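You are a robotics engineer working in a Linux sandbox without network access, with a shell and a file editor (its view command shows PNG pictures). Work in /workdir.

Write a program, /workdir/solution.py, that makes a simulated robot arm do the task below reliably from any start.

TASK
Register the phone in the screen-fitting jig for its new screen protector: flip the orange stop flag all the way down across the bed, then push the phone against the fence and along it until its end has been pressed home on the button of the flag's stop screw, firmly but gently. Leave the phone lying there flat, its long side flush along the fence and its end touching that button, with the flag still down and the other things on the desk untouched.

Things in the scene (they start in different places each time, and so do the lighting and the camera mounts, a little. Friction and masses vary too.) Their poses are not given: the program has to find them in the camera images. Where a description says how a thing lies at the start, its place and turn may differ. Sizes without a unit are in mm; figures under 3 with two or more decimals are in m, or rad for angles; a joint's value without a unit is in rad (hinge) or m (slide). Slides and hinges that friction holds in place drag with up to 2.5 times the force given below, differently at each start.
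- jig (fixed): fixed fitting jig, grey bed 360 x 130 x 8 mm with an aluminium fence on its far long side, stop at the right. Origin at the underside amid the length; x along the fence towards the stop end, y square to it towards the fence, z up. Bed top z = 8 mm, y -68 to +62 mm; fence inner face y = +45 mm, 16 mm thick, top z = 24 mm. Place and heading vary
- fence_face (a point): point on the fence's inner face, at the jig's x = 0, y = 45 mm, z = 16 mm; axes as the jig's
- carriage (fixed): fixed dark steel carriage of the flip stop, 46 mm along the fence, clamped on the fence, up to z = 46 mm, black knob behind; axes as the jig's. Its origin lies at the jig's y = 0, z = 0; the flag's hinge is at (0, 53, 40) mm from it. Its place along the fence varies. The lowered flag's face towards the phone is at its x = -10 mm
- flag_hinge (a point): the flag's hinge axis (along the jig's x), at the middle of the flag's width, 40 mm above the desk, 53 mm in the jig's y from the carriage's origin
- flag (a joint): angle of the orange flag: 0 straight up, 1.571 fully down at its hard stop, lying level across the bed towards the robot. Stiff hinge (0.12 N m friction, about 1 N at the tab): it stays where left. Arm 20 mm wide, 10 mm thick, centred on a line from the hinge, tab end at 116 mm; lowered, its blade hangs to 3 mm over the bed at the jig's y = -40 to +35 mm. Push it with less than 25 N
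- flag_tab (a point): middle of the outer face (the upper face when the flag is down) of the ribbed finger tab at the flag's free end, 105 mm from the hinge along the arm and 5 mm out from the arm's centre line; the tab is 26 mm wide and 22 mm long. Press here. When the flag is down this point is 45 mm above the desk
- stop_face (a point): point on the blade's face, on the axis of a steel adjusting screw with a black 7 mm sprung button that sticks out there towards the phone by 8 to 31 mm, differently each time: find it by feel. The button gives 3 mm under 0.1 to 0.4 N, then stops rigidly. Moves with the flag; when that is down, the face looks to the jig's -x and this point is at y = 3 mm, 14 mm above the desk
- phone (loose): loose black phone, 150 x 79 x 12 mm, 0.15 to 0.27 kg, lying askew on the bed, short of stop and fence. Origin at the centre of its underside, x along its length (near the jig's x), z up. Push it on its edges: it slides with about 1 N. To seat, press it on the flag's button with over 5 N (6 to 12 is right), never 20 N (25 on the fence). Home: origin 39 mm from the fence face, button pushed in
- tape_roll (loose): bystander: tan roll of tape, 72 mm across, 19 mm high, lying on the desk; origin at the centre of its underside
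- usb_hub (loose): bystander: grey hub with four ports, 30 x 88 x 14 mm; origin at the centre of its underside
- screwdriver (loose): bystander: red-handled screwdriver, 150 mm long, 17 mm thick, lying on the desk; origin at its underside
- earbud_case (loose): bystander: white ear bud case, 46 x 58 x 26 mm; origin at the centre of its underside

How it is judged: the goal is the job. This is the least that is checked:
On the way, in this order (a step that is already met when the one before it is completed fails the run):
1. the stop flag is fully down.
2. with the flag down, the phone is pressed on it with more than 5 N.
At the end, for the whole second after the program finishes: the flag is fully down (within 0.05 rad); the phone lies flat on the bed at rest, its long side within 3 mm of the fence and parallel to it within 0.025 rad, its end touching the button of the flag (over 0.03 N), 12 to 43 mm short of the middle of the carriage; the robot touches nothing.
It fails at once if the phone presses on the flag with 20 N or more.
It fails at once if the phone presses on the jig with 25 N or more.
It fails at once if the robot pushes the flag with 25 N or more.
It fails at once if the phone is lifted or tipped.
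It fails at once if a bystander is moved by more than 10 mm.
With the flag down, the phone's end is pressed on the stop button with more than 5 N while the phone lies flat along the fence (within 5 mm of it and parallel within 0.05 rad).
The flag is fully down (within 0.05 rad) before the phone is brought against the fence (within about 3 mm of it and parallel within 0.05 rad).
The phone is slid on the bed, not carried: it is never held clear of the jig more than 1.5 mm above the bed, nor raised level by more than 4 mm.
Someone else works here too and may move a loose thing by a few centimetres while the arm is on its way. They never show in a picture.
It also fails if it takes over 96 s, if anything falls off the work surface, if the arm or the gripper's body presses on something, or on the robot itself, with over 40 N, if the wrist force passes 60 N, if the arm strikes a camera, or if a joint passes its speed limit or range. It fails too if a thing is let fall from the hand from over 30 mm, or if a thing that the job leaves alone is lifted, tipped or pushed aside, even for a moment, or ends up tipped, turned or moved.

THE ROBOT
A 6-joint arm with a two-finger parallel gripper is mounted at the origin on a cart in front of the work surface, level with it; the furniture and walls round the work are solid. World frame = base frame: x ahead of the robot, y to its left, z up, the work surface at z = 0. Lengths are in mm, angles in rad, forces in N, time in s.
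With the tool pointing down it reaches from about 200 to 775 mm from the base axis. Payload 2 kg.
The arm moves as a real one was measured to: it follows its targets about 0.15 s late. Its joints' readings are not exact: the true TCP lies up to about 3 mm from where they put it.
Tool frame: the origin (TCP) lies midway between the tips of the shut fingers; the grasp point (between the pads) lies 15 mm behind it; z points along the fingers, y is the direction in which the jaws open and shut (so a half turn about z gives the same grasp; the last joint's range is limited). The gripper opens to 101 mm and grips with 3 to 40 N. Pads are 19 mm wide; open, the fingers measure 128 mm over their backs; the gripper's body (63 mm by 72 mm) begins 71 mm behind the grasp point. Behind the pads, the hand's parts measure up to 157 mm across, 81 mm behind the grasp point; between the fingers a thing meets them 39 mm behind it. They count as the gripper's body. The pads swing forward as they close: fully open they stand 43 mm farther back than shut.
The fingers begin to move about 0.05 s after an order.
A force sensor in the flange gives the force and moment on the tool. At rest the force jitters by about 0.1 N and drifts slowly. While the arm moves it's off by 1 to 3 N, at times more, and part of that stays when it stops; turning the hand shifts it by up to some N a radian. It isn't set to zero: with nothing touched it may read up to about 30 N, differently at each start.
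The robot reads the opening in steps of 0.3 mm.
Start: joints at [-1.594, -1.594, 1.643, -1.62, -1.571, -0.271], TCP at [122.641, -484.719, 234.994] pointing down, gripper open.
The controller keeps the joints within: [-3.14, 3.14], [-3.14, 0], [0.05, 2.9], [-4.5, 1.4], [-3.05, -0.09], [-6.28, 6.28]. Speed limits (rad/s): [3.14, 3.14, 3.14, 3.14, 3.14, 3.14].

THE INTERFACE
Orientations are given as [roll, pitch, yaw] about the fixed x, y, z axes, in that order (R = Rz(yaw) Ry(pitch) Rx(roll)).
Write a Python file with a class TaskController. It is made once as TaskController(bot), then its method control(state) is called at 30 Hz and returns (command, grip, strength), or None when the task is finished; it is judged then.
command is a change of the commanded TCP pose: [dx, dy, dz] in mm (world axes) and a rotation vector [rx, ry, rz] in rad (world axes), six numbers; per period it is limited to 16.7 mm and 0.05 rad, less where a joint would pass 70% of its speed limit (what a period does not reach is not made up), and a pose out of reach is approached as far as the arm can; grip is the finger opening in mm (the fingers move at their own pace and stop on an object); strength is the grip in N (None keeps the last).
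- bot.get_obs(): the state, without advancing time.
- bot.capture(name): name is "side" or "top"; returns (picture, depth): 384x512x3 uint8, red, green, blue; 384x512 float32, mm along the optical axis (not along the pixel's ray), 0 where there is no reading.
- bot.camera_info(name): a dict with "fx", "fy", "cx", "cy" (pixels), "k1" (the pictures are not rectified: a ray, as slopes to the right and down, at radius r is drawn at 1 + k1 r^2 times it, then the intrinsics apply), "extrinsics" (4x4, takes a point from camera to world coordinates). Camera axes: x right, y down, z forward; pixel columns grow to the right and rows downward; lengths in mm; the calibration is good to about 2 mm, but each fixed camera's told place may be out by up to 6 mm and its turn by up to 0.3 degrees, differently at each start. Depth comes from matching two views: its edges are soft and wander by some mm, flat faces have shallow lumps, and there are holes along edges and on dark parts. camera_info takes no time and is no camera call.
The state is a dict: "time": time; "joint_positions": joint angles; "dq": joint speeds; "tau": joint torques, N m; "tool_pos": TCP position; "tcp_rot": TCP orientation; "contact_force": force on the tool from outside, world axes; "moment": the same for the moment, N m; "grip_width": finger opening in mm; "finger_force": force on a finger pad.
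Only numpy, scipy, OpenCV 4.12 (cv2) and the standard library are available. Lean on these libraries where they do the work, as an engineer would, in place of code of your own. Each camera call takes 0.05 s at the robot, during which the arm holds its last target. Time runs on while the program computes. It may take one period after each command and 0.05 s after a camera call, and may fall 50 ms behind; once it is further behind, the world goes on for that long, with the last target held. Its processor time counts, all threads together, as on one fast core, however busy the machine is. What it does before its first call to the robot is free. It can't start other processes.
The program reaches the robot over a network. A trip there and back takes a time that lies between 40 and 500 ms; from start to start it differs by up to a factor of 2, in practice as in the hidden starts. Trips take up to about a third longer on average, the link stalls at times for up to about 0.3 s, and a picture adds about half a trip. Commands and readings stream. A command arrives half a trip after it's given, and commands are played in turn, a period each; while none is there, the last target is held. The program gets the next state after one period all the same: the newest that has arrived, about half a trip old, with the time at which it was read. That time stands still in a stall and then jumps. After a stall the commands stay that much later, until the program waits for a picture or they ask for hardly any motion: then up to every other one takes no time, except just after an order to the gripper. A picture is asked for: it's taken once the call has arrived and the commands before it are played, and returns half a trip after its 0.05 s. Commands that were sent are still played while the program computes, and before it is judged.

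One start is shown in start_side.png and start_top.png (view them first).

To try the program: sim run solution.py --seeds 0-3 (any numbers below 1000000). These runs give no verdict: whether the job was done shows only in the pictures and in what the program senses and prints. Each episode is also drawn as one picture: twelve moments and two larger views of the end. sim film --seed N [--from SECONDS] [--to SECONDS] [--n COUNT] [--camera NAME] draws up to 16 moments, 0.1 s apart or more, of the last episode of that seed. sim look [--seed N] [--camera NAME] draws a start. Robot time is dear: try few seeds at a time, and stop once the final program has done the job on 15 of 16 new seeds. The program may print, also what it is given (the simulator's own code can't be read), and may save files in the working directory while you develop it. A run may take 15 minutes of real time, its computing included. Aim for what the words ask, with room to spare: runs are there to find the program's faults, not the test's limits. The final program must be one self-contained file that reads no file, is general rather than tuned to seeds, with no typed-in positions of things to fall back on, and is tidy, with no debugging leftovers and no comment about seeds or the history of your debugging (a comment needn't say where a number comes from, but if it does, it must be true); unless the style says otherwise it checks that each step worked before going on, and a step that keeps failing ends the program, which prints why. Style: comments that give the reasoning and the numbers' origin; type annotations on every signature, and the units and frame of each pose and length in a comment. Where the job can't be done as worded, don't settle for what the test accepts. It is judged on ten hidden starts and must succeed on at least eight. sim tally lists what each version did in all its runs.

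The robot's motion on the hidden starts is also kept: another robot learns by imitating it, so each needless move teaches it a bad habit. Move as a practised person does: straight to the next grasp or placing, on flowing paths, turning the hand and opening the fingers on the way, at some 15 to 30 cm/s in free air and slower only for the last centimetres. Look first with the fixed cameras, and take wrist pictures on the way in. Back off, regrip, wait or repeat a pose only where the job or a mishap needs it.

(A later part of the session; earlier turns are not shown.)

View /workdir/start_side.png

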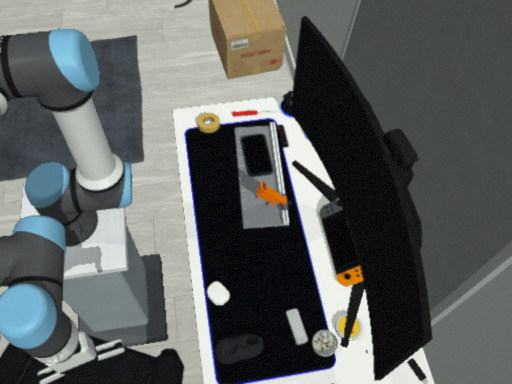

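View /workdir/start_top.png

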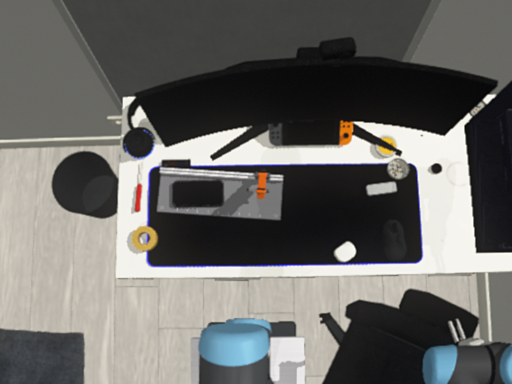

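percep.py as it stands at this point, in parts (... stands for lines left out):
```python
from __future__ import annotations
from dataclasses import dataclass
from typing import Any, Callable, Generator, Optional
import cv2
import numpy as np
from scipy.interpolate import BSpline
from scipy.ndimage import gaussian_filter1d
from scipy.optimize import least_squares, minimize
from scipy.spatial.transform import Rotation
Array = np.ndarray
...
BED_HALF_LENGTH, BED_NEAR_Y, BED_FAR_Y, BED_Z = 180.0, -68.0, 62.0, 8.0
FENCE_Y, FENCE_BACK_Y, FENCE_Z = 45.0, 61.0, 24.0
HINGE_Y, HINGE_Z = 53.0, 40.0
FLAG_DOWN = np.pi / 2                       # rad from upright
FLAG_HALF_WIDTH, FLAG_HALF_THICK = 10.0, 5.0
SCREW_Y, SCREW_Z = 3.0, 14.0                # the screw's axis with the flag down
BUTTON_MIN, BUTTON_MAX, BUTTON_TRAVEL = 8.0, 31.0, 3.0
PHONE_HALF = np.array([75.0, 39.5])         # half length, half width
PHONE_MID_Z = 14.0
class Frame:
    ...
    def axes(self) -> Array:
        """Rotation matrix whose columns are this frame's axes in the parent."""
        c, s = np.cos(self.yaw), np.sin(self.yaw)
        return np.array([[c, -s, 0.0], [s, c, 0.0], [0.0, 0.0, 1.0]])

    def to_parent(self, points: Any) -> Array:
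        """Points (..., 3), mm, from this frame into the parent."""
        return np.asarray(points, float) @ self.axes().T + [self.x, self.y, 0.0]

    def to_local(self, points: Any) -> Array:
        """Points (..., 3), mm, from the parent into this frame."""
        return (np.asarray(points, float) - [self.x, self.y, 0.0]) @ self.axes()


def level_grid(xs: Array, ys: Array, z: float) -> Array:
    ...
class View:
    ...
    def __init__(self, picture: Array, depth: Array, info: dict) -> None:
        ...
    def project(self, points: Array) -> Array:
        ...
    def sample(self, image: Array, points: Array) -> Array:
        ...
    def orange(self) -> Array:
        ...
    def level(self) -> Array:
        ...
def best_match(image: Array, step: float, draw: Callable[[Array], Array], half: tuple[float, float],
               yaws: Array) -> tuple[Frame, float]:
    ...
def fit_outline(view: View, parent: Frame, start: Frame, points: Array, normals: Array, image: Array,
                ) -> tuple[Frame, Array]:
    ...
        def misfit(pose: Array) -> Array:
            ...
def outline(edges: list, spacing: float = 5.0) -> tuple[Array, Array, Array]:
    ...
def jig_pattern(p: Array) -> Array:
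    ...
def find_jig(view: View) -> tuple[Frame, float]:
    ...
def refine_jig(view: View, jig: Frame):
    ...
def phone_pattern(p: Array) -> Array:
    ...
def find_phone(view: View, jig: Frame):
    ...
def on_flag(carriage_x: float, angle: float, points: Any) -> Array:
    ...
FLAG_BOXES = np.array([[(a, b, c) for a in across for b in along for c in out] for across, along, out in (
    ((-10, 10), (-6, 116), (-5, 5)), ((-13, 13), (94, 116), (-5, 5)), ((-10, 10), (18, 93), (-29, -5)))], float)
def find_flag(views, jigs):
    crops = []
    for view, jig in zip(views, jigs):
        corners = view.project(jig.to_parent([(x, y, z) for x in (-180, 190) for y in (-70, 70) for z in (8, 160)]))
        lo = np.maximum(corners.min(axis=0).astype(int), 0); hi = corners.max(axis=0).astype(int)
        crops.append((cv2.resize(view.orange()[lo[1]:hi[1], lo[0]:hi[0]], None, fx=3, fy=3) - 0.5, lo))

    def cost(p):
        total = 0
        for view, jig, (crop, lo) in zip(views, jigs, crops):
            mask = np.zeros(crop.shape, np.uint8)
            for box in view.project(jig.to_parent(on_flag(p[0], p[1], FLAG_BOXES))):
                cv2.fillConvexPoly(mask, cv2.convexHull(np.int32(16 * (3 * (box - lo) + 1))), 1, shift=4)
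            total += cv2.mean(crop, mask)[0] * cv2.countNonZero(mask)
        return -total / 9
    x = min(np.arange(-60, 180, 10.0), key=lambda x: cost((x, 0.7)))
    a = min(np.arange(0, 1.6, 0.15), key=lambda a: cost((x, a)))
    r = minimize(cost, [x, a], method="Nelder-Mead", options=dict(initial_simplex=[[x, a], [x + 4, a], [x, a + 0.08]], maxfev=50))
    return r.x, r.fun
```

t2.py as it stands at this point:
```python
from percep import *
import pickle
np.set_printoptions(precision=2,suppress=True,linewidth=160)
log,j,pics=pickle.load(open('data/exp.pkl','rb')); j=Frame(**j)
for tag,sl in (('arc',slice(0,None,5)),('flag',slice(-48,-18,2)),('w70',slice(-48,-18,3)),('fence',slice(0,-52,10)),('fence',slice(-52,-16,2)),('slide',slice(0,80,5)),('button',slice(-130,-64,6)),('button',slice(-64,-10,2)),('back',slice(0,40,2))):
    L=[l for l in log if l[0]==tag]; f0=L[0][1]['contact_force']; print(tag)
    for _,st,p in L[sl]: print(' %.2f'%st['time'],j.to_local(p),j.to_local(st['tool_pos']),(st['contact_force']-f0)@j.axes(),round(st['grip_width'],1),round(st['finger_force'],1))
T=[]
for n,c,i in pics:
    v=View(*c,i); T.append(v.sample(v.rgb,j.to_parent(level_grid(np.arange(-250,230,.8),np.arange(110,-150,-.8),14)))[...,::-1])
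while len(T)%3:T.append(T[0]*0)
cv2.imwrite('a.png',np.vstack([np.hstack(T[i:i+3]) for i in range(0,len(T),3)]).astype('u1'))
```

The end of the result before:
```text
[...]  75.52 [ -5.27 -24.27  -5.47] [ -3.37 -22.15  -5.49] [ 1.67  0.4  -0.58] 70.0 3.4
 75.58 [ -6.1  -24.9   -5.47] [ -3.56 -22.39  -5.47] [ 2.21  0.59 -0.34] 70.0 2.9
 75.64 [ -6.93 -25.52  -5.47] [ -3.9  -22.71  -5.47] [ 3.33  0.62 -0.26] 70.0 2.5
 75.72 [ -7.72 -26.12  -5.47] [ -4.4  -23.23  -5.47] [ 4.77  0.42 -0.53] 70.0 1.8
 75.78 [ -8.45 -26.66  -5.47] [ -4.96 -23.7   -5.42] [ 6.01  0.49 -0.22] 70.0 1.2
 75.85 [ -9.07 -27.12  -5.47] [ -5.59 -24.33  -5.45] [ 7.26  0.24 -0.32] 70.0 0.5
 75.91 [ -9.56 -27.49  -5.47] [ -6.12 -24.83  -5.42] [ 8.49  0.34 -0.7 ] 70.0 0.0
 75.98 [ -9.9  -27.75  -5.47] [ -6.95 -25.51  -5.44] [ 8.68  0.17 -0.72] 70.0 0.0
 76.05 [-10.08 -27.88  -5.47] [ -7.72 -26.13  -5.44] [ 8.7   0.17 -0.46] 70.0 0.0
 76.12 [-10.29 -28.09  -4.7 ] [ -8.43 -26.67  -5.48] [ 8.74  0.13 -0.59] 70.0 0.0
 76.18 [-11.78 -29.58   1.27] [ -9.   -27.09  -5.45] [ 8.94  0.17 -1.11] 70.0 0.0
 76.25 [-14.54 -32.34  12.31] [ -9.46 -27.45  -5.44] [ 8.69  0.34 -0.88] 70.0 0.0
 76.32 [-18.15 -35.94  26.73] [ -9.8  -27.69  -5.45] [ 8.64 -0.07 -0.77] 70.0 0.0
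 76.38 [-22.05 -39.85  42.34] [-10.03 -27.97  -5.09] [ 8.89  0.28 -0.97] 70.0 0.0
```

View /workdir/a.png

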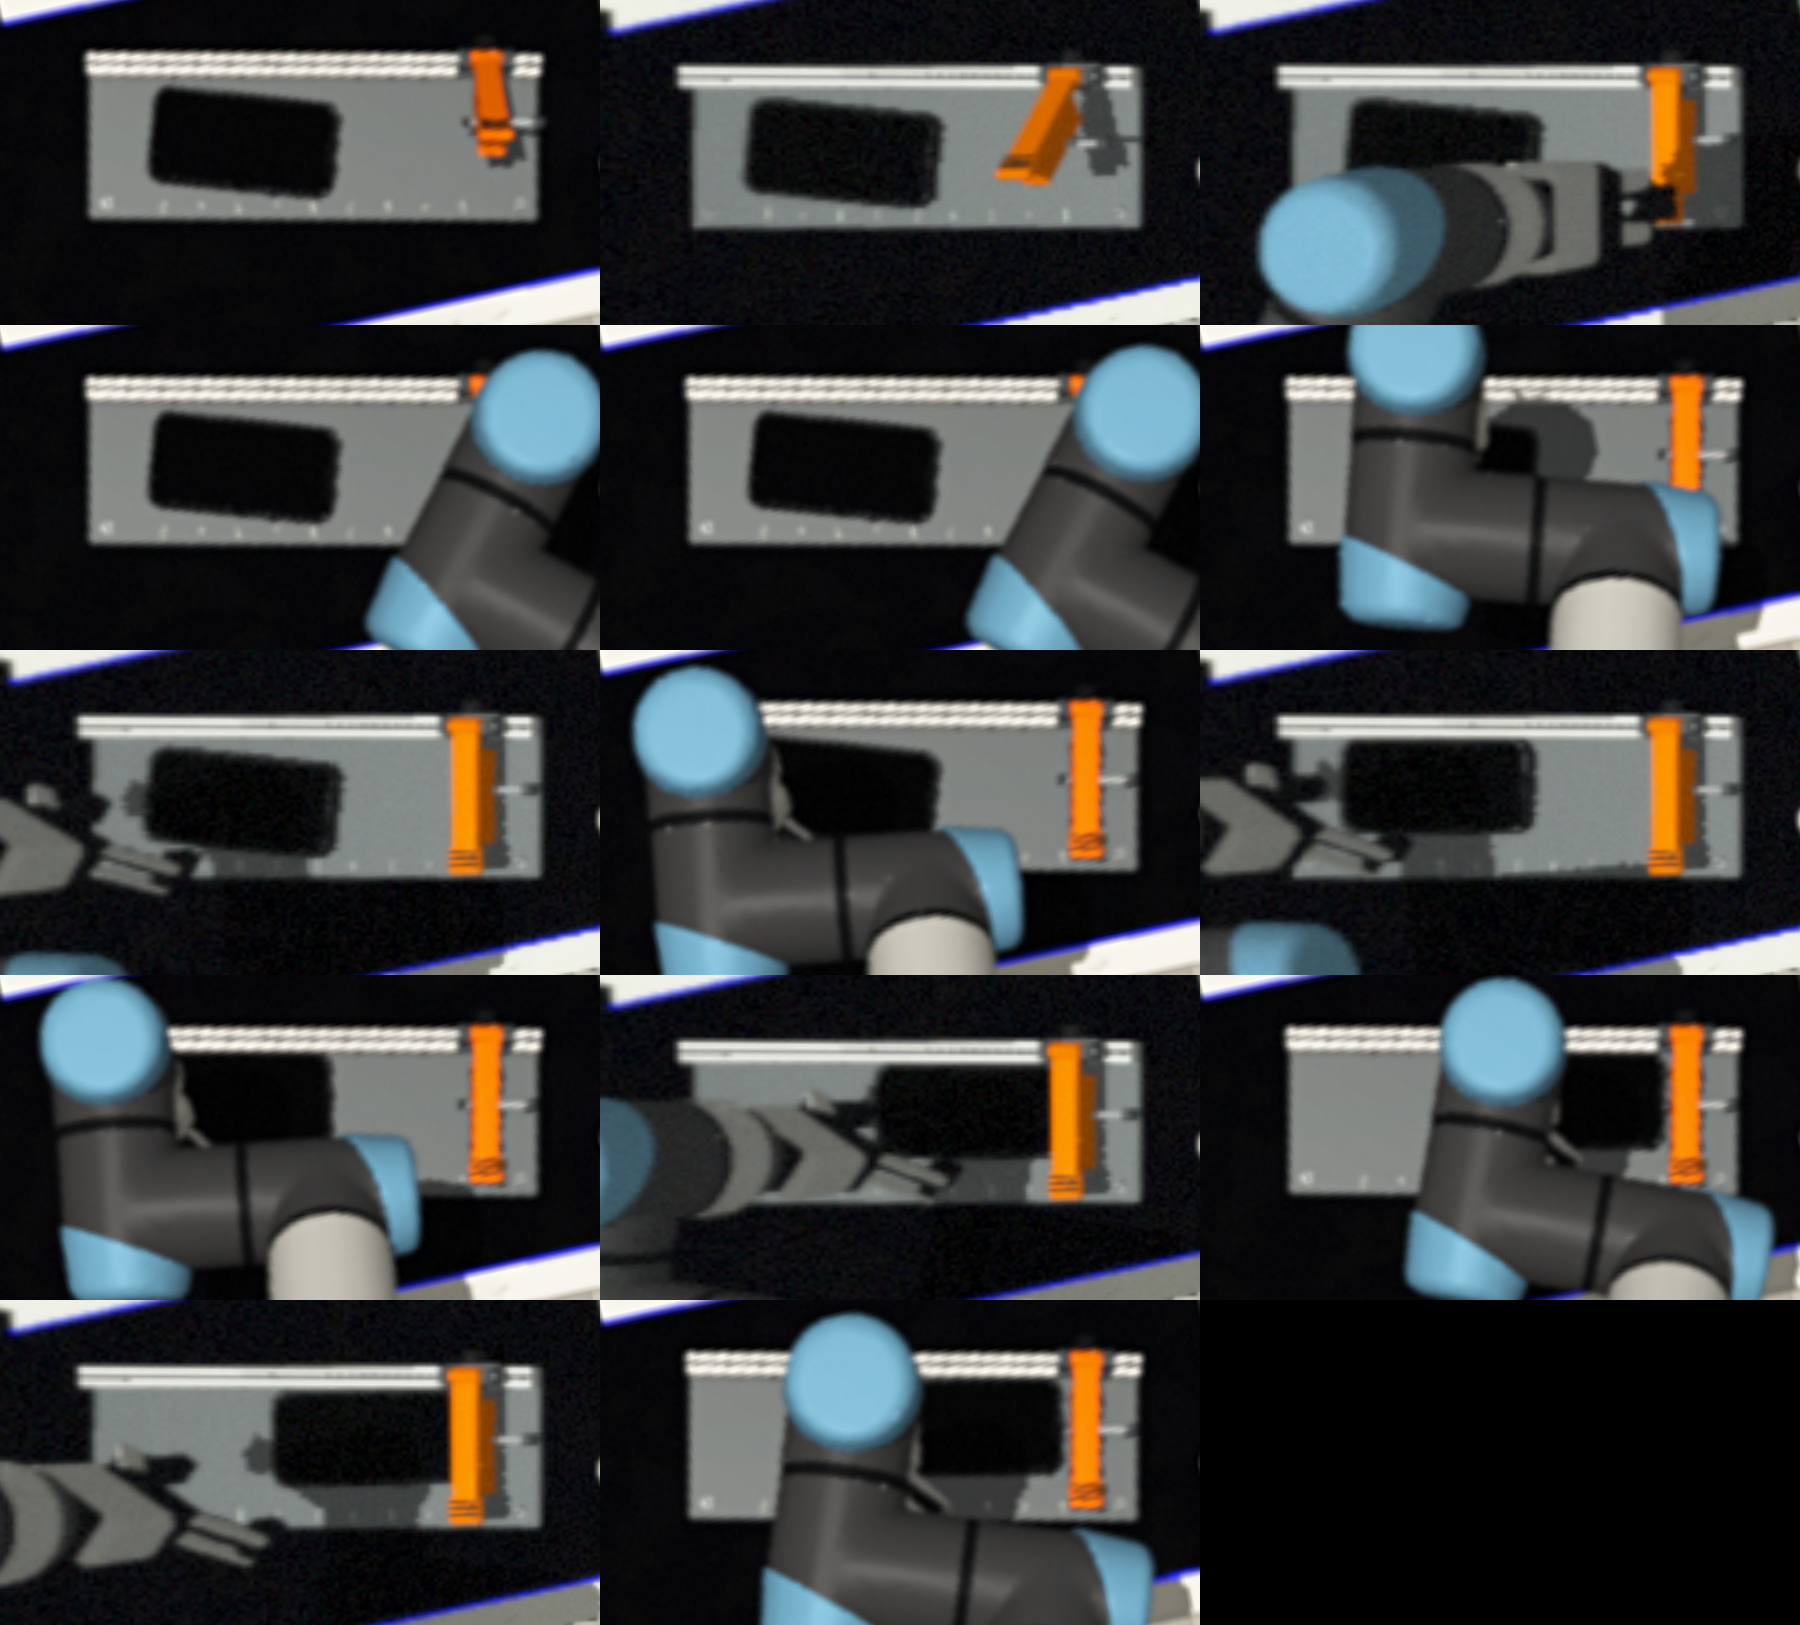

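```bash
cd /workdir; cat > solution.py <<'E'
"""Register a phone in a screen-fitting jig.

1. Both fixed cameras locate the jig, the flag and the phone.
2. The shut fingers sweep the flag down by its tab until they feel the hard stop.
3. The open fingers straddle the phone's near, trailing corner. One pad pushes the middle of the
   long side to the fence, then guides it while the other pushes the end in line with the button.
4. The hand lets go, and a last picture checks the result.

Units are mm, rad, N and s. "Jig frame": x along the fence towards the stop, y towards the fence,
z up from the desk. A hand pose is (x, y, z, yaw) of the TCP in the jig frame, tool pointing down.
"""
from dataclasses import dataclass
from typing import Any, Callable, Generator, Optional

import cv2
import numpy as np
from numpy.typing import ArrayLike
from scipy.interpolate import BPoly
from scipy.optimize import least_squares, minimize

Array = np.ndarray
Motion = Generator[Array, None, Any]        # yields one hand pose per control period
Edge = tuple[ArrayLike, ArrayLike, ArrayLike]   # two ends (mm) and the unit normal to its dark side

PERIOD = 1 / 30                             # s
X, Y, Z = np.eye(4)[:3]                     # the jig's axes, as changes of a hand pose

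# Geometry from the task description: mm, jig frame.
BED_HALF_LENGTH, BED_NEAR_Y, BED_FAR_Y, BED_Z = 180.0, -68.0, 62.0, 8.0
FENCE_Y, FENCE_BACK_Y, FENCE_Z = 45.0, 61.0, 24.0
HINGE_Y, HINGE_Z, TAB_DOWN_Z = 53.0, 40.0, 45.0
PHONE_HALF_LENGTH, PHONE_HALF_WIDTH, PHONE_MID_Z, PHONE_HOME_Y = 75.0, 39.5, 14.0, 6.0
SEAT_NEAREST, SEAT_FARTHEST = 15.0, 38.0    # mm from carriage to pushed-in button: 10 + (8 to 31) - 3
FLAG_DOWN = np.pi / 2                       # rad from upright
# Corners of arm, tab and blade: mm from the hinge, (across, along the arm, out of its upper face).
FLAG_BOXES = np.array([[(a, b, c) for a in across for b in along for c in out]
                       for across, along, out in (((-10, 10), (-6, 116), (-5, 5)),
                                                  ((-13, 13), (94, 116), (-5, 5)),
                                                  ((-10, 10), (18, 93), (-29, -5)))], float)

# The corner hold. The pads touch 70 mm along the long side (near its middle) and 38 mm along the
# end (between the button's axis and the phone's centre line), so neither push turns the phone.
HOLD_OPENING = 80.0                         # mm
HOLD_YAW = float(np.arccos(38.0 / HOLD_OPENING))    # rad, jig frame
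PAD_HALF_WIDTH = 9.5                        # mm
TIP_SETBACK = 21.0      # mm the tips stand above the TCP at this opening, from an arc fitted to touches
PUSH_TIP_Z = 11.5       # mm above the desk: 3.5 clear of the bed, 8.5 down the phone's edge
HOVER_TIP_Z = 40.0      # mm above the desk: clear of phone and fence, wherever the phone now lies
GRIP_STRENGTH = 40.0    # N, the most there is, so that the pads hold their place

PLACE_ERROR = 9.0       # mm between hand and jig: three times the scatter of cameras and joints
CLEARANCE = 12.0        # mm between pads and phone on the way down, more than PLACE_ERROR
SLIDE_ERROR = 3.5       # mm between phone and jig, which are seen in the same picture
HEIGHT_ERROR = 4.0      # mm: the joint readings' 3 mm, and 1 to spare

TRAVEL_SPEED, NEAR_SPEED, SLIDE_SPEED, MEET_SPEED = 280.0, 110.0, 70.0, 25.0    # mm/s
ACCELERATION, PUSH_ACCELERATION = 600.0, 200.0      # mm/s^2; friction brakes the phone much harder
TURN_SPEED = 1.2        # rad/s, under the interface's 1.5
REACTION_TIME = 0.45    # s from a command until its effect is read: the arm's lag and a network trip
SEAT_FORCE = 9.0        # N on the button, the middle of the 6 to 12 asked for
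BUMP_FORCE = 10.0       # N, well over the flag's drag and the wrist sensor's error in motion
ATTEMPTS = 3


@dataclass(frozen=True)
class Feel:
    """How to close in on a rigid stop. Commands still under way when it is felt add a force of
    about lead x stiffness; the arm measured 14 N/mm down, 9 towards the fence and 3 along it."""
    speed: float        # mm/s
    lead: float         # mm the target may run ahead of the position last read
    rise: float         # N over the sliding force that count as the stop


FLAG_FEEL = Feel(speed=2.0, lead=0.8, rise=1.5)
FENCE_FEEL = Feel(speed=2.5, lead=1.5, rise=3.0)    # swinging square on the fence takes 2 N itself
BUTTON_FEEL = Feel(speed=5.0, lead=2.0, rise=1.0)


class StepFailed(Exception):
    """A step did not have the effect it should; the message says how."""


# ---------------------------------------------------------------------------------------- vision

@dataclass(frozen=True)
class Frame:
    """A level frame: origin (mm) and heading (rad) in its parent frame, with which it shares z."""
    x: float
    y: float
    yaw: float

    def axes(self) -> Array:
        """Rotation matrix whose columns are this frame's axes in the parent."""
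        c, s = np.cos(self.yaw), np.sin(self.yaw)
        return np.array([[c, -s, 0.0], [s, c, 0.0], [0.0, 0.0, 1.0]])

    def to_parent(self, points: ArrayLike) -> Array:
        """Points (..., 3), mm, from this frame into the parent."""
        return np.asarray(points, float) @ self.axes().T + [self.x, self.y, 0.0]

    def to_local(self, points: ArrayLike) -> Array:
        """Points (..., 3), mm, from the parent into this frame."""
        return (np.asarray(points, float) - [self.x, self.y, 0.0]) @ self.axes()


WORLD = Frame(0.0, 0.0, 0.0)


class View:
    """A fixed camera's picture, in which points of `frame` (placed in the world) are looked up."""

    def __init__(self, picture: Array, depth: Array, info: dict[str, Any], frame: Frame) -> None:
        self.rgb = picture.astype(np.float32)
        self.grey = self.rgb.mean(axis=2)
        # mm to the nearest surface round each pixel, as depth edges wander; holes count as far.
        self.nearest = cv2.erode(np.where(depth > 0, depth, 1e4).astype(np.float32), np.ones((5, 5)))
        self.info = info
        self.frame = frame

    def eye(self) -> Array:
        """The camera's place, mm in `frame`."""
        return self.frame.to_local(np.asarray(self.info["extrinsics"])[:3, 3])

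    def in_camera(self, points: ArrayLike) -> Array:
        """Points (..., 3), mm, from `frame` into the camera's frame."""
        pose = np.asarray(self.info["extrinsics"])
        return (self.frame.to_parent(points) - pose[:3, 3]) @ pose[:3, :3]

    def project(self, points: ArrayLike) -> Array:
        """Pixels (..., 2) of points (..., 3), mm in `frame`."""
        local = self.in_camera(points)
        slopes = local[..., :2] / local[..., 2:]
        slopes *= 1 + self.info["k1"] * (slopes ** 2).sum(axis=-1, keepdims=True)
        return slopes * [self.info["fx"], self.info["fy"]] + [self.info["cx"], self.info["cy"]]

    def sample(self, points: Array) -> tuple[Array, Array]:
        """Brightness at points (rows, columns, 3), mm in `frame`, and whether each is in sight,
        that is, has nothing more than 35 mm (well over the depth's error) in front of it."""
        pixels = self.project(points).astype(np.float32)
        nearest = cv2.remap(self.nearest, pixels, None, cv2.INTER_NEAREST)
        return (cv2.remap(self.grey, pixels, None, cv2.INTER_LINEAR),
                nearest > self.in_camera(points)[..., 2] - 35.0)


def level_grid(xs: Array, ys: Array, z: float) -> Array:
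    """Points (a row per y, a column per x, 3), mm, on a level plane."""
    grid_x, grid_y = np.meshgrid(xs, ys)
    return np.stack([grid_x, grid_y, np.full_like(grid_x, z)], axis=-1)


def best_match(plan: Array, grid: Array, pattern: Callable[[Array], Array], radius: float,
               yaws: Array) -> Frame:
    """Pose, in the grid's frame, at which a pattern of this radius (mm) best fits a plan view."""
    step = grid[0, 1, 0] - grid[0, 0, 0]                    # mm per cell
    half = int(radius / step)
    span = step * np.arange(-half, half + 1)
    patch = level_grid(span, span, 0.0)
    matches = []
    for yaw in yaws:
        weights = pattern(Frame(0.0, 0.0, yaw).to_local(patch)).astype(np.float32)
        scores = cv2.matchTemplate(plan.astype(np.float32), weights / np.abs(weights).sum(), cv2.TM_CCORR)
        _, score, _, (column, row) = cv2.minMaxLoc(scores)
        matches.append((score, *grid[row + half, column + half, :2], yaw))
    return Frame(*max(matches)[1:])


def fit_outline(view: View, pose: Frame, edges: list[Edge], level: float) -> Optional[Frame]:
    """Refine a thing's pose (in the view's frame) on its edges (in its own), which lie where the
    brightness passes `level` (0 dark, 1 light). None if too little of the outline is found."""
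    points = np.vstack([np.linspace(start, end, 30) for start, end, _ in edges])
    normals = np.repeat([normal for _, _, normal in edges], 30, axis=0)
    rows = np.arange(len(points))
    for reach in (16.0, 8.0):                               # mm searched to either side of an edge
        offsets = np.arange(reach, -reach, -0.25)           # from the dark side to the light
        probes = pose.to_parent(points[:, None] + offsets[:, None] * normals[:, None])
        brightness, in_sight = view.sample(probes)
        dark, light = np.percentile(brightness, [20, 80])
        crossing = (brightness > dark + level * (light - dark)).argmax(axis=1)
        found, usable = probes[rows, crossing], (crossing > 0) & in_sight[rows, crossing]
        fit = least_squares(lambda p: ((Frame(*p).to_local(found) - points) * normals).sum(axis=1) * usable,
                            [pose.x, pose.y, pose.yaw], loss="cauchy", f_scale=reach / 4, x_scale=[1, 1, 0.01])
        pose = Frame(*fit.x)
    # A third of one end and half of one long side, within a pixel (3 mm), fix all three unknowns.
    agrees, on_end = usable & (np.abs(fit.fun) < 3.0), normals[:, 0] != 0
    return pose if agrees[on_end].sum() >= 10 and agrees[~on_end].sum() >= 15 else None


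def jig_pattern(points: Array) -> Array:
    """Weights for points (mm, jig frame): a light band inside the bed's rim, a dark one outside."""
    x, y = points[..., 0], points[..., 1]
    outside = np.max([np.abs(x) - BED_HALF_LENGTH, y - BED_FAR_Y, BED_NEAR_Y - y], axis=0)
    return -np.sign(outside) * (np.abs(outside) < 16.0)


def search_jig(view: View) -> Frame:
    """Rough world pose of the jig, sought all over the arm's reach with the fence on the far side."""
    grid = level_grid(np.arange(50.0, 1000.0, 4.0), np.arange(-750.0, 750.0, 4.0), BED_Z)
    plan = np.clip(view.sample(grid)[0] / 50 - 1, -1, 1)    # black mat -1, anything lit +1
    return best_match(plan, grid, jig_pattern, 216.0, -np.pi / 2 + np.arange(-0.7, 0.71, 0.05))


def fit_jig(view: View, rough: Frame) -> Frame:
    """World pose of the jig as this camera sees it. Colour edges at the jig's known heights are
    used, as they are much sharper than the depth."""
    end = BED_HALF_LENGTH
    edges = [((8 - end, BED_NEAR_Y, BED_Z), (end - 8, BED_NEAR_Y, BED_Z), (0, -1, 0)),
             ((8 - end, FENCE_BACK_Y, FENCE_Z), (end - 8, FENCE_BACK_Y, FENCE_Z), (0, 1, 0))]
    edges += [((s * end, BED_NEAR_Y + 8, BED_Z), (s * end, FENCE_Y - 8, BED_Z), (s, 0, 0)) for s in (-1, 1)]
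    jig = fit_outline(view, rough, edges, 0.5)
    if jig is None:
        raise StepFailed("the jig's outline was not found")
    return jig


def phone_pattern(points: Array) -> Array:
    """Weights for points (mm, phone frame): dark within the outline, a light band round it."""
    outside = (np.abs(points[..., :2]) - [PHONE_HALF_LENGTH, PHONE_HALF_WIDTH]).max(axis=-1)
    return np.sign(outside) * (outside < 10.0)


def find_phone(view: View) -> Optional[Frame]:
    """The phone's pose in the jig frame (the view's frame), or None if it can't be made out."""
    grid = level_grid(np.arange(-250.0, 200.0, 2.5), np.arange(-160.0, 115.0, 2.5), PHONE_MID_Z)
    brightness, in_sight = view.sample(grid)
    x, y = grid[..., 0], grid[..., 1]
    on_bed = in_sight & (np.abs(x) < BED_HALF_LENGTH) & (y > BED_NEAR_Y) & (y < BED_FAR_Y)
    if not on_bed.any():
        return None
    # Shadows keep some 40% of the bed's brightness, so only what is under 20% counts as black.
    dark, light = np.percentile(brightness[on_bed], [5, 75])
    plan = np.clip((brightness - dark) / (0.2 * (light - dark) + 1) - 1, -1, 1) * on_bed
    rough = best_match(plan, grid, phone_pattern, 100.0, np.arange(-0.6, 0.61, 0.06))

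    # A side that faces the camera ends the silhouette at its foot, the others at their top. The
    # rounded corners are left out, and blur draws the dark outline about 1.5 mm inside the true one.
    eye = rough.to_local(view.eye())
    a, b = PHONE_HALF_LENGTH - 1.5, PHONE_HALF_WIDTH - 1.5
    edges: list[Edge] = []
    for s in (-1, 1):
        end_z, side_z = PHONE_MID_Z - 5.0 * np.sign(s * eye[:2] - [a, b])
        edges += [((12 - a, s * b, side_z), (a - 12, s * b, side_z), (0, -s, 0)),
                  ((s * a, 12 - b, end_z), (s * a, b - 12, end_z), (-s, 0, 0))]
    return fit_outline(view, rough, edges, 0.35)


def on_flag(carriage_x: float, angle: float, points: ArrayLike) -> Array:
    """Jig-frame places (mm) of points given like FLAG_BOXES, with the flag at `angle` (rad)."""
    c, s = np.cos(angle), np.sin(angle)
    return np.asarray(points, float) @ [[1, 0, 0], [0, -s, c], [0, c, s]] + [carriage_x, HINGE_Y, HINGE_Z]


def find_flag(views: list[View]) -> tuple[float, float]:
    """The carriage's x (mm, jig frame) and the flag's angle (rad) that best cover the orange."""
    zoom = 3                                                # silhouettes are drawn finer than a pixel
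    space = [(x, y, z) for x in (-190, 190) for y in (-75, 75) for z in (0, 165)]   # mm, jig frame
    crops = []
    for view in views:
        corners = np.maximum(view.project(space), 0).astype(int)
        low, high = corners.min(axis=0), corners.max(axis=0)
        red, green, blue = cv2.split(view.rgb[low[1]:high[1], low[0]:high[0]])
        # Saturation rather than brightness, so that the flag's shaded faces count as well.
        orange = np.clip(2 * (red - blue) / (red + 20) - 0.4, 0, 1) * np.clip(red / 110, 0, 1)
        orange *= green < 0.85 * red
        crops.append((cv2.resize(orange, None, fx=zoom, fy=zoom) - 0.4, low))

    def misfit(flag: ArrayLike) -> float:
        """Less for every orange pixel under the silhouette of (mm, rad), more for any other."""
        total = 0.0
        for view, (crop, low) in zip(views, crops):
            mask = np.zeros(crop.shape, np.uint8)
            for box in view.project(on_flag(*flag, FLAG_BOXES)):
                cv2.fillConvexPoly(mask, cv2.convexHull(np.int32(16 * (zoom * (box - low) + 1))), 1, shift=4)
            total -= cv2.mean(crop, mask)[0] * cv2.countNonZero(mask) / zoom ** 2
        return total

    x, angle = min(((x, angle) for x in np.arange(-170.0, 171.0, 10.0) for angle in (0.5, 1.3)), key=misfit)
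    x, angle = min(((x, angle) for angle in np.arange(0.0, 1.6, 0.15)), key=misfit)
    simplex = [(x, angle), (x + 4, angle), (x, angle + 0.08)]
    fit = minimize(misfit, simplex[0], method="Nelder-Mead", options={"initial_simplex": simplex, "maxfev": 50})
    if fit.fun > -25.0 * len(views):                        # a flag in full view scores about -100 or less
        raise StepFailed("the orange flag was not found")
    return float(fit.x[0]), float(fit.x[1])


# ----------------------------------------------------------------------------------------- paths

def curve(*controls: Array) -> Array:
    """Hand poses along the Bezier curve with these control poses."""
    return BPoly(np.array(controls)[:, None], [0, 1])(np.linspace(0, 1, 120))


def pace(path: Array, limit: ArrayLike) -> Array:
    """One hand pose per period along a path of hand poses, from rest to rest, as fast as `limit`
    (mm/s, one for all or one per pose), the bends and the turning of the hand allow."""
    steps = np.diff(path, axis=0)
    lengths = np.maximum(np.linalg.norm(steps[:, :3], axis=1), 1e-6)
    bends = np.linalg.norm(np.diff(steps[:, :3] / lengths[:, None], axis=0), axis=1) / lengths[1:]  # 1/mm
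    speed = np.minimum(limit, np.r_[0.0, np.sqrt(ACCELERATION / (bends + 1e-9)), 0.0])
    speed[1:] = np.minimum(speed[1:], TURN_SPEED * lengths / (np.abs(steps[:, 3]) + 1e-9))
    along = np.r_[0.0, np.cumsum(lengths)]
    speed = np.sqrt((speed ** 2 + 2 * ACCELERATION * np.abs(along[:, None] - along)).min(axis=1))
    times = np.r_[0.0, np.cumsum(2 * lengths / (speed[:-1] + speed[1:]))]
    ticks = np.linspace(0, times[-1], int(times[-1] / PERIOD) + 2)[1:]
    return np.column_stack([np.interp(ticks, times, column) for column in path.T])


def pad_edges() -> Array:
    """The pushing edges of the end pad and the side pad in the corner hold: mm from the TCP, jig axes."""
    return Frame(0.0, 0.0, HOLD_YAW).to_parent([(PAD_HALF_WIDTH, s * HOLD_OPENING / 2, 0) for s in (1, -1)])


def held_corner(phone: Frame) -> Array:
    """The phone's corner away from both fence and stop: mm, jig frame."""
    return phone.to_parent([-PHONE_HALF_LENGTH, -PHONE_HALF_WIDTH, 0.0])


def straddle(phone: Frame, z: float) -> Array:
    """The hand pose, TCP at height z (mm), that has both pads CLEARANCE from the phone. The end
    pad also stays that clear of where the end will be once the phone has swung square."""
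    end_pad, side_pad = pad_edges()
    corner, slope = held_corner(phone), np.tan(phone.yaw)
    x = corner[0] - max(0.0, slope * (end_pad[1] - side_pad[1])) - CLEARANCE - end_pad[0]
    y = corner[1] + slope * (x + side_pad[0] - corner[0]) - CLEARANCE - side_pad[1]
    return np.array([x, y, z, HOLD_YAW])


# ------------------------------------------------------------------------------------ controller

class TaskController:
    """Runs the job as a generator of hand poses, one for each call of `control`."""

    def __init__(self, bot: Any) -> None:
        self.bot = bot
        self.state: dict[str, Any] = {}
        self.fresh = True                   # False while the link stalls and the state is an old one
        self.jig = WORLD                    # the jig's world pose, once found
        # The same as each camera sees it: measuring against that cancels the camera's own error.
        self.jig_seen_by = {"top": WORLD, "side": WORLD}
        self.carriage_x = 0.0               # mm, jig frame
        self.height_offset = 0.0            # mm by which the robot reads the TCP too high
        self.target = np.zeros(4)           # the hand pose last commanded
        self.opening = 0.0                  # mm; the fingers shut on the way to the flag
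        self.job = self.run()

    def control(self, state: dict[str, Any]) -> Optional[tuple[Array, float, float]]:
        """The next change of the TCP pose (mm and rad, world axes), opening (mm) and grip (N)."""
        self.fresh = state["time"] != self.state.get("time")
        self.state = state
        try:
            pose = next(self.job)
        except StopIteration:
            return None
        except StepFailed as failure:
            print(f"Giving up: {failure}.")
            return None
        step, self.target = pose - self.target, pose
        return np.r_[self.jig.axes() @ step[:3], 0.0, 0.0, step[3]], self.opening, GRIP_STRENGTH

    # Senses

    def look(self, camera: str) -> View:
        """A new picture, in the jig frame once the jig is found."""
        return View(*self.bot.capture(camera), self.bot.camera_info(camera), self.jig_seen_by[camera])

    def hand(self) -> Array:
        """The hand pose as last read."""
        yaw = (self.state["tcp_rot"][2] - self.jig.yaw + np.pi) % (2 * np.pi) - np.pi
        return np.r_[self.jig.to_local(self.state["tool_pos"]), yaw]

    def wrist_force(self) -> Array:
        """Force on the tool, N in the jig's axes; only its changes mean anything."""
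        return np.asarray(self.state["contact_force"]) @ self.jig.axes()

    def pad_force(self) -> float:
        """N on the pads. The reading is half of what the wrist feels, but has no offset or drift."""
        return 2.0 * float(self.state["finger_force"])

    def locate_phone(self, view: View) -> Frame:
        """The phone's pose (jig frame) in this view, or else in a new one from above."""
        phone = find_phone(view) or find_phone(self.look("top"))
        if phone is None:
            raise StepFailed("the phone was not found on the bed")
        return phone

    # Moves

    def hold(self, seconds: float) -> Motion:
        """Keep the target until readings this much newer have arrived."""
        until = self.state["time"] + seconds
        while self.state["time"] < until:
            yield self.target

    def travel(self, path: Array, limit: ArrayLike) -> Motion:
        """Follow hand poses at up to `limit` (mm/s); on a bump, go back the same way and fail."""
        poses = pace(path, limit)
        forces = []
        for index, pose in enumerate(poses):
            forces = forces[-15:] + [self.wrist_force()]    # half a second, over which drift is small
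            if max(self.pad_force(), np.linalg.norm(forces[-1] - forces[0])) > BUMP_FORCE:
                yield from poses[max(0, index - 30):index][::-1]
                raise StepFailed("the hand met something on its way")
            yield pose

    def creep(self, direction: Array, speed: float, lead: float) -> float:
        """The next step (mm) at up to `speed` (mm/s) that stays within `lead` (mm) of the position
        read, so a slow link can't pile up force. A trickle remains, to overcome joint friction."""
        room = lead - (self.target - self.hand()) @ direction
        return float(np.clip(room, 0.2 * speed * PERIOD, speed * PERIOD)) if self.fresh else 0.0

    def feel_for(self, what: str, direction: Array, feel: Feel, last: float, drags: list[float]) -> Motion:
        """Creep along a jig axis, at most to `last` (mm along it), until the pads feel a stop.
        `drags` are the pad forces (N) so far; returns the force (N) that sliding took."""
        while True:
            # Neither the flag's hinge nor the phone's friction takes much more than 3 N.
            drag = min(float(np.median(drags[-45:] or [1.0])), 3.0)
            if self.pad_force() > drag + feel.rise:
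                return drag
            if self.target @ direction > last:
                raise StepFailed(f"{what} was not felt where it should be")
            if self.pad_force() > 0.2:
                drags.append(self.pad_force())
            yield self.target + direction * self.creep(direction, feel.speed, feel.lead)

    def push(self, what: str, direction: Array, feel: Feel, meet: float, slide: float, spread: float) -> Motion:
        """Push the phone along a jig axis up to a stop. The pad should meet the phone with the TCP
        at `meet` (mm along that axis), and the stop lie `slide` to `slide + spread` mm farther.
        Returns the force (N) that sliding took."""
        slide = max(slide, 0.0)
        brisk_end = meet + slide - PLACE_ERROR - SLIDE_ERROR    # mm; the stop can't come before this
        unloaded = self.wrist_force()
        drags: list[float] = []
        speed = 0.0
        # The last term lets the readings catch up, in case they show that there is more room.
        while self.target @ direction < brisk_end or (not drags and self.hand() @ direction < meet + PLACE_ERROR):
            here = self.hand() @ direction
            if here > meet - PLACE_ERROR and self.pad_force() > 0.3:
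                if not drags:                               # first touch: the cameras' error drops out
                    brisk_end = min(here, meet + PLACE_ERROR) + slide - SLIDE_ERROR
                drags.append(self.pad_force())
            if (unloaded - self.wrist_force()) @ direction[:3] > BUMP_FORCE:
                raise StepFailed(f"the phone jammed short of {what}")
            braking = np.sqrt(2 * PUSH_ACCELERATION * max(brisk_end - self.target @ direction - speed * PERIOD, 0))
            speed = min(speed + PUSH_ACCELERATION * PERIOD, braking, SLIDE_SPEED if drags else MEET_SPEED)
            yield self.target + direction * max(speed * PERIOD, self.creep(direction, feel.speed, feel.lead))
        last = meet + slide + spread + PLACE_ERROR + SLIDE_ERROR + feel.lead
        return (yield from self.feel_for(what, direction, feel, last, drags))

    def tcp_height(self, tip_z: float) -> float:
        """The TCP height to command (mm) for the open fingertips to be tip_z (mm) above the desk."""
        return tip_z - TIP_SETBACK + self.height_offset

    # The job

    def run(self) -> Motion:
        """The whole job."""
        angle, phone = self.survey()
        for attempt in range(1, ATTEMPTS + 1):
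            try:
                yield from self.lower_flag(angle)
                break
            except StepFailed as failure:
                # Up and to the phone's side of the flag, out of the side camera's way.
                above = np.r_[self.target[:2], max(self.target[2], 180.0), self.target[3]]
                yield from pace(curve(self.target, above, above, above - 80 * X), NEAR_SPEED)
                self.note_failure(failure, attempt)
                self.carriage_x, angle = find_flag([self.look("side")])
        yield from self.cross_to(phone)
        for attempt in range(1, ATTEMPTS + 1):
            try:
                yield from self.register_phone()
                return
            except StepFailed as failure:
                yield from self.let_go()
                self.note_failure(failure, attempt)

    @staticmethod
    def note_failure(failure: StepFailed, attempt: int) -> None:
        """Report a failed attempt; the last one ends the job."""
        if attempt == ATTEMPTS:
            raise failure
        print(f"Trying again: {failure}.")

    def survey(self, attempt: int = 1) -> tuple[float, Frame]:
        """Find jig and carriage; return the flag's angle (rad) and the phone's pose (jig frame)."""
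        self.jig_seen_by = dict.fromkeys(self.jig_seen_by, WORLD)
        views = {camera: self.look(camera) for camera in self.jig_seen_by}
        try:
            rough = search_jig(views["top"])
            for camera, view in views.items():
                rough = view.frame = self.jig_seen_by[camera] = fit_jig(view, rough)
            # The cameras' mounting errors are independent, so their mean is the better guess.
            self.jig = Frame(*np.mean([(jig.x, jig.y, jig.yaw) for jig in self.jig_seen_by.values()], axis=0))
            self.target = self.hand()
            self.carriage_x, angle = find_flag(list(views.values()))
            return angle, self.locate_phone(views["top"])
        except StepFailed as failure:
            self.note_failure(failure, attempt)
            return self.survey(attempt + 1)

    def lower_flag(self, angle: float) -> Motion:
        """Swing in behind the flag, which leans at `angle` (rad), and ride its tab down to the stop."""
        radius = 106.0                                      # mm from the hinge: the middle of the tab
        first = angle - 0.18                                # rad: 19 mm behind the tab
        last = FLAG_DOWN - HEIGHT_ERROR / radius
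        # The fingers touch with their near edge, so the TCP keeps 4 mm nearer the fence.
        arc = np.array([np.r_[on_flag(self.carriage_x, a, [0, radius, 5]), 0.0] + 4 * Y
                        for a in np.linspace(first, last, 60)])
        behind = np.cos(first) * Y + np.sin(first) * Z      # against the arc's first direction
        aside = np.sign(self.target[0] - self.carriage_x) * X   # pass the flag on the hand's side of it
        way_in = curve(self.target, arc[0] + 70 * behind + 90 * aside + 30 * Z, arc[0] + 45 * behind, arc[0])
        limit = np.r_[np.full(len(way_in) - 1, TRAVEL_SPEED), np.full(len(arc), NEAR_SPEED)]
        yield from self.travel(np.vstack([way_in[:-1], arc]), limit)
        lowest = TAB_DOWN_Z - HEIGHT_ERROR - 2 * FLAG_FEEL.lead
        # The hinge drags with up to 3 N at the tab, so a force well over that is the hard stop.
        yield from self.feel_for("the flag's hard stop", -Z, FLAG_FEEL, -lowest, [3.0] * 20)
        # The lowered tab's height is known, so this touch shows the error of the robot's own reading.
        self.height_offset = self.hand()[2] - TAB_DOWN_Z
        if self.height_offset > HEIGHT_ERROR + 0.5:
            raise StepFailed(f"the flag stuck {self.height_offset:.0f} mm above its stop")

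    def cross_to(self, phone: Frame) -> Motion:
        """Rise off the tab and go over the phone's corner, turning and opening the hand on the way."""
        start, hover = self.target, straddle(phone, self.tcp_height(HOVER_TIP_Z))
        for pose in pace(curve(start, start + 45 * Z, hover + 50 * Z, hover), TRAVEL_SPEED):
            if pose[2] > start[2] + 8.0:                    # mm: the tips are off the tab
                self.opening = HOLD_OPENING
            yield pose
        self.opening = HOLD_OPENING

    def register_phone(self) -> Motion:
        """From above the phone's corner: push it to the fence and home, let go and check it."""
        # Someone may have moved the phone, so look at the last moment before going down beside it.
        phone = self.locate_phone(self.look("side"))
        down = straddle(phone, self.tcp_height(PUSH_TIP_Z))
        above = np.r_[down[:2], self.target[2], down[3]]
        yield from self.travel(curve(self.target, above, above, down), NEAR_SPEED)

        end_pad, side_pad = pad_edges()
        meet_y = down[1] + CLEARANCE                        # mm, TCP in the jig frame, as are the next two
        flush_y = PHONE_HOME_Y - PHONE_HALF_WIDTH - side_pad[1]
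        meet_x = held_corner(phone)[0] - end_pad[0]
        yield from self.push("the fence", Y, FENCE_FEEL, meet_y, flush_y - meet_y, 0.0)
        # Ease off until the side pad only guides: a squeezed phone would be dragged back on letting go.
        yield self.target + (self.hand()[1] - 0.8 - self.target[1]) * Y

        slide = self.carriage_x - SEAT_FARTHEST - held_corner(phone)[0] - 2 * PHONE_HALF_LENGTH
        drag = yield from self.push("the button", X, BUTTON_FEEL, meet_x, slide, SEAT_FARTHEST - SEAT_NEAREST)
        force = yield from self.press_home(drag)
        yield from self.let_go()
        self.check_result()
        print(f"Phone registered: pressed home with {force:.1f} N.")

    def press_home(self, drag: float) -> Motion:
        """Bring the force on the button, the pad's less `drag` (N), near SEAT_FORCE and return it."""
        last = self.carriage_x - SEAT_NEAREST - 2 * PHONE_HALF_LENGTH - pad_edges()[0, 0] + 2 * PLACE_ERROR
        before = self.wrist_force()[0]
        yield from self.hold(REACTION_TIME)                 # commands under way do most of the pressing
        while (lacking := SEAT_FORCE + drag - self.pad_force()) > 2.0:
            if self.target[0] > last:
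                raise StepFailed("the button gave no firm resistance")
            # 0.4 mm/s for each N lacking: what is under way at the end adds 1 to 2 N.
            yield self.target + X * self.creep(X, 0.4 * lacking, BUTTON_FEEL.lead)
        force = self.pad_force() - drag
        # The pads can't tell direction; the wrist confirms that the force acts along the fence.
        if before - self.wrist_force()[0] < 3.0:
            raise StepFailed("the phone is wedged rather than pressed on the button")
        return force

    def let_go(self) -> Motion:
        """Unload the end pad along its line of push, so that it drags nothing, then part and rise."""
        start = self.target
        rise = self.tcp_height(HOVER_TIP_Z) - start[2]      # mm
        if rise < 1.0:
            return
        parted = start - 6 * X - 1 * Y                      # twice the arm's 3 mm of spring
        away = parted - 18 * X - 3 * Y
        path = np.vstack([curve(start, parted)[:-1], curve(parted, away, away + rise * Z)])
        yield from pace(path, np.where(path[:, 0] > parted[0], MEET_SPEED, NEAR_SPEED))

    def check_result(self) -> None:
        """Fail unless a new picture shows the flag down and the phone along the fence at the stop."""
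        view = self.look("side")
        phone = self.locate_phone(view)
        if find_flag([view])[1] < FLAG_DOWN - 0.12:         # rad: two pixels at the tab
            raise StepFailed("the flag is no longer down")
        gap = PHONE_HOME_Y - phone.y                        # mm
        if gap > 2.5 or abs(phone.yaw) > 0.022:             # just inside the 3 mm and 0.025 rad asked for
            raise StepFailed(f"the phone lies {gap:.1f} mm from the fence, turned by {phone.yaw:.3f} rad")
        if self.carriage_x - phone.x - PHONE_HALF_LENGTH > SEAT_FARTHEST + SLIDE_ERROR:
            raise StepFailed("the phone lies short of the button")
E
cat > t3.py <<'E'
from solution import *
import solution,pickle,glob,time
np.set_printoptions(precision=3,suppress=True,linewidth=160)
A=lambda f: None if f is None else np.array([f.x,f.y,f.yaw])
ls=solution.least_squares; last=[None]
def spy(*a,**k):
    last[0]=ls(*a,**k); return last[0]
solution.least_squares=spy
def R(): return [(round(float(np.median(r[r!=0])),1),int((r!=0).sum())) if r.any() else None for r in last[0].fun.reshape(4,30)]
if __name__=='__main__':
  for f in sorted(glob.glob('data/c_*')):
    d=pickle.load(open(f,'rb')); t=time.process_time()
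    V=[View(*d[n][0],d[n+'i'],WORLD) for n in('top','side')]
    r=search_jig(V[0])
    for v in V:
        r=v.frame=fit_jig(v,r); print(A(r),R(),A(find_phone(v)),R())
    print(find_flag(V),time.process_time()-t)
  log,j,pics=pickle.load(open('data/exp.pkl','rb')); J={}
  for n,c,i in pics:
    v=View(*c,i,J.get(n,WORLD))
    if n not in J: v.frame=J[n]=fit_jig(v,J.get('top') or search_jig(v))
    print(n,A(find_phone(v)),R(),find_flag([v]) if n=='side' else '')
  print(np.unique([l[1]['finger_force'] for l in log[:100]]))
E
python3 t3.py
```

```text
[510.73  -63.012  -1.788] [(1.0, 30), (1.1, 30), (-0.2, 30), (-0.3, 30)] [-54.969  -8.968  -0.095] [(1.1, 30), (-0.0, 30), (1.0, 30), (0.0, 30)]
[502.752 -61.152  -1.784] [(0.5, 30), (0.5, 30), (0.1, 30), (-0.1, 30)] [-55.421  -8.623  -0.097] [(0.7, 30), (0.3, 30), (0.6, 30), (0.1, 30)]
(135.75869750976562, 0.721388244628906) 0.1356498799999999
[445.102 -16.341  -1.533] [(0.5, 30), (0.8, 29), (-0.2, 30), (-0.3, 30)] [-49.298 -19.237   0.002] [(1.0, 30), (0.4, 30), (1.0, 30), (0.6, 30)]
[448.409 -16.083  -1.537] [(0.3, 30), (0.4, 28), (-1.0, 30), (-0.7, 30)] [-49.405 -19.306   0.001] [(0.9, 30), (0.8, 30), (0.8, 30), (1.4, 23)]
(99.02478790283203, 0.5137136840820313) 0.12581450999999988
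[504.63   35.67   -1.374] [(0.8, 30), (0.8, 30), (-0.5, 30), (-0.5, 30)] [-56.038 -20.798   0.011] [(0.9, 30), (0.5, 30), (0.9, 30), (0.5, 30)]
[510.728  22.445  -1.376] [(0.7, 30), (0.8, 27), (0.0, 30), (-0.0, 30)] [-56.916 -20.769   0.008] [(0.8, 30), (1.1, 30), (0.7, 30), (0.9, 30)]
(109.71012591570616, 0.4708018606156109) 0.12518362000000005
[536.19  -98.554  -1.753] [(1.0, 30), (1.1, 30), (-0.1, 30), (-0.0, 17)] [-63.152 -12.35   -0.067] [(1.2, 30), (-1.0, 30), (1.2, 30), (-1.0, 30)]
[535.928 -92.959  -1.749] [(0.2, 30), (0.3, 29), (0.0, 30), (0.2, 17)] [-62.868 -12.174  -0.069] [(1.1, 30), (-1.0, 30), (1.0, 30), (-1.0, 30)]
(125.6142156124115, 0.5229430556297301) 0.12349243999999993
[482.383   6.429  -1.669] [(0.5, 30), (0.7, 28), (-1.0, 30), (-0.9, 30)] [-73.377  -7.878  -0.05 ] [(1.3, 30), (0.9, 30), (1.1, 30), (0.9, 30)]
[481.6     8.498  -1.664] [(0.6, 30), (0.7, 28), (0.7, 30), (0.7, 30)] [-74.056  -7.918  -0.053] [(0.8, 30), (0.3, 30), (0.8, 30), (0.9, 12)]
(96.867831107229, 0.52035894498229) 0.11505736999999994
[555.808   2.304  -1.758] [(0.4, 30), (0.7, 18), (-1.1, 30), (-1.2, 30)] [-44.316 -13.6    -0.005] [(1.3, 30), (1.0, 30), (1.0, 30), (1.0, 30)]
[559.262  -1.198  -1.753] [(0.0, 30), (0.2, 19), (-0.8, 30), (-0.7, 30)] [-45.205 -14.217  -0.011] [(0.5, 30), (0.3, 30), (0.5, 30), (0.5, 30)]
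(124.83993655443192, 0.5234102177619936) 0.11632244999999997
top [-54.969  -8.968  -0.095] [(1.1, 30), (-0.0, 30), (1.0, 30), (0.0, 30)] 
side [-55.416  -8.603  -0.097] [(0.7, 30), (0.3, 30), (0.6, 30), (0.2, 30)] (134.81951904296875, 0.7229968261718749)
side [-55.418  -9.795  -0.097] [None, (0.3, 25), (0.1, 30), (0.4, 8)] (133.42342603206635, 1.620623407363893)
top [-54.964  -8.963  -0.095] [(1.1, 30), (-0.0, 30), (1.0, 30), (0.0, 30)] 
top [-54.994  -8.968  -0.095] [(1.1, 30), (-0.0, 30), (1.0, 30), (-0.0, 30)] 
top None [None, None, (0.0, 15), (-0.0, 27)] 
side [-56.515  -9.218  -0.113] [(0.5, 30), (0.5, 30), (0.2, 30), (0.0, 30)] (134.0, 1.5900000000000003)
top [-56.472 -10.066  -0.102] [None, None, (0.0, 29), (-0.2, 19)] 
side [-60.4     3.069   0.006] [(0.2, 22), (0.1, 28), (0.2, 30), (0.2, 30)] (134.0, 1.5900000000000003)
top [-59.513   3.159   0.005] [None, None, (-0.0, 23), (-0.1, 27)] 
side [44.532  3.176 -0.002] [(-0.0, 20), (-0.2, 13), (0.1, 30), None] (133.38525390625, 1.5815234375000002)
top [48.978  5.284 -0.022] [(0.5, 5), None, (0.1, 12), (0.1, 30)] 
side [44.162  1.907  0.014] [(-1.3, 30), (0.4, 30), (-0.5, 30), None] (133.38525390625, 1.5815234375000002)
top [45.966  3.601  0.015] [(0.6, 5), None, (0.0, 24), (0.0, 30)] 
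[0.]
```

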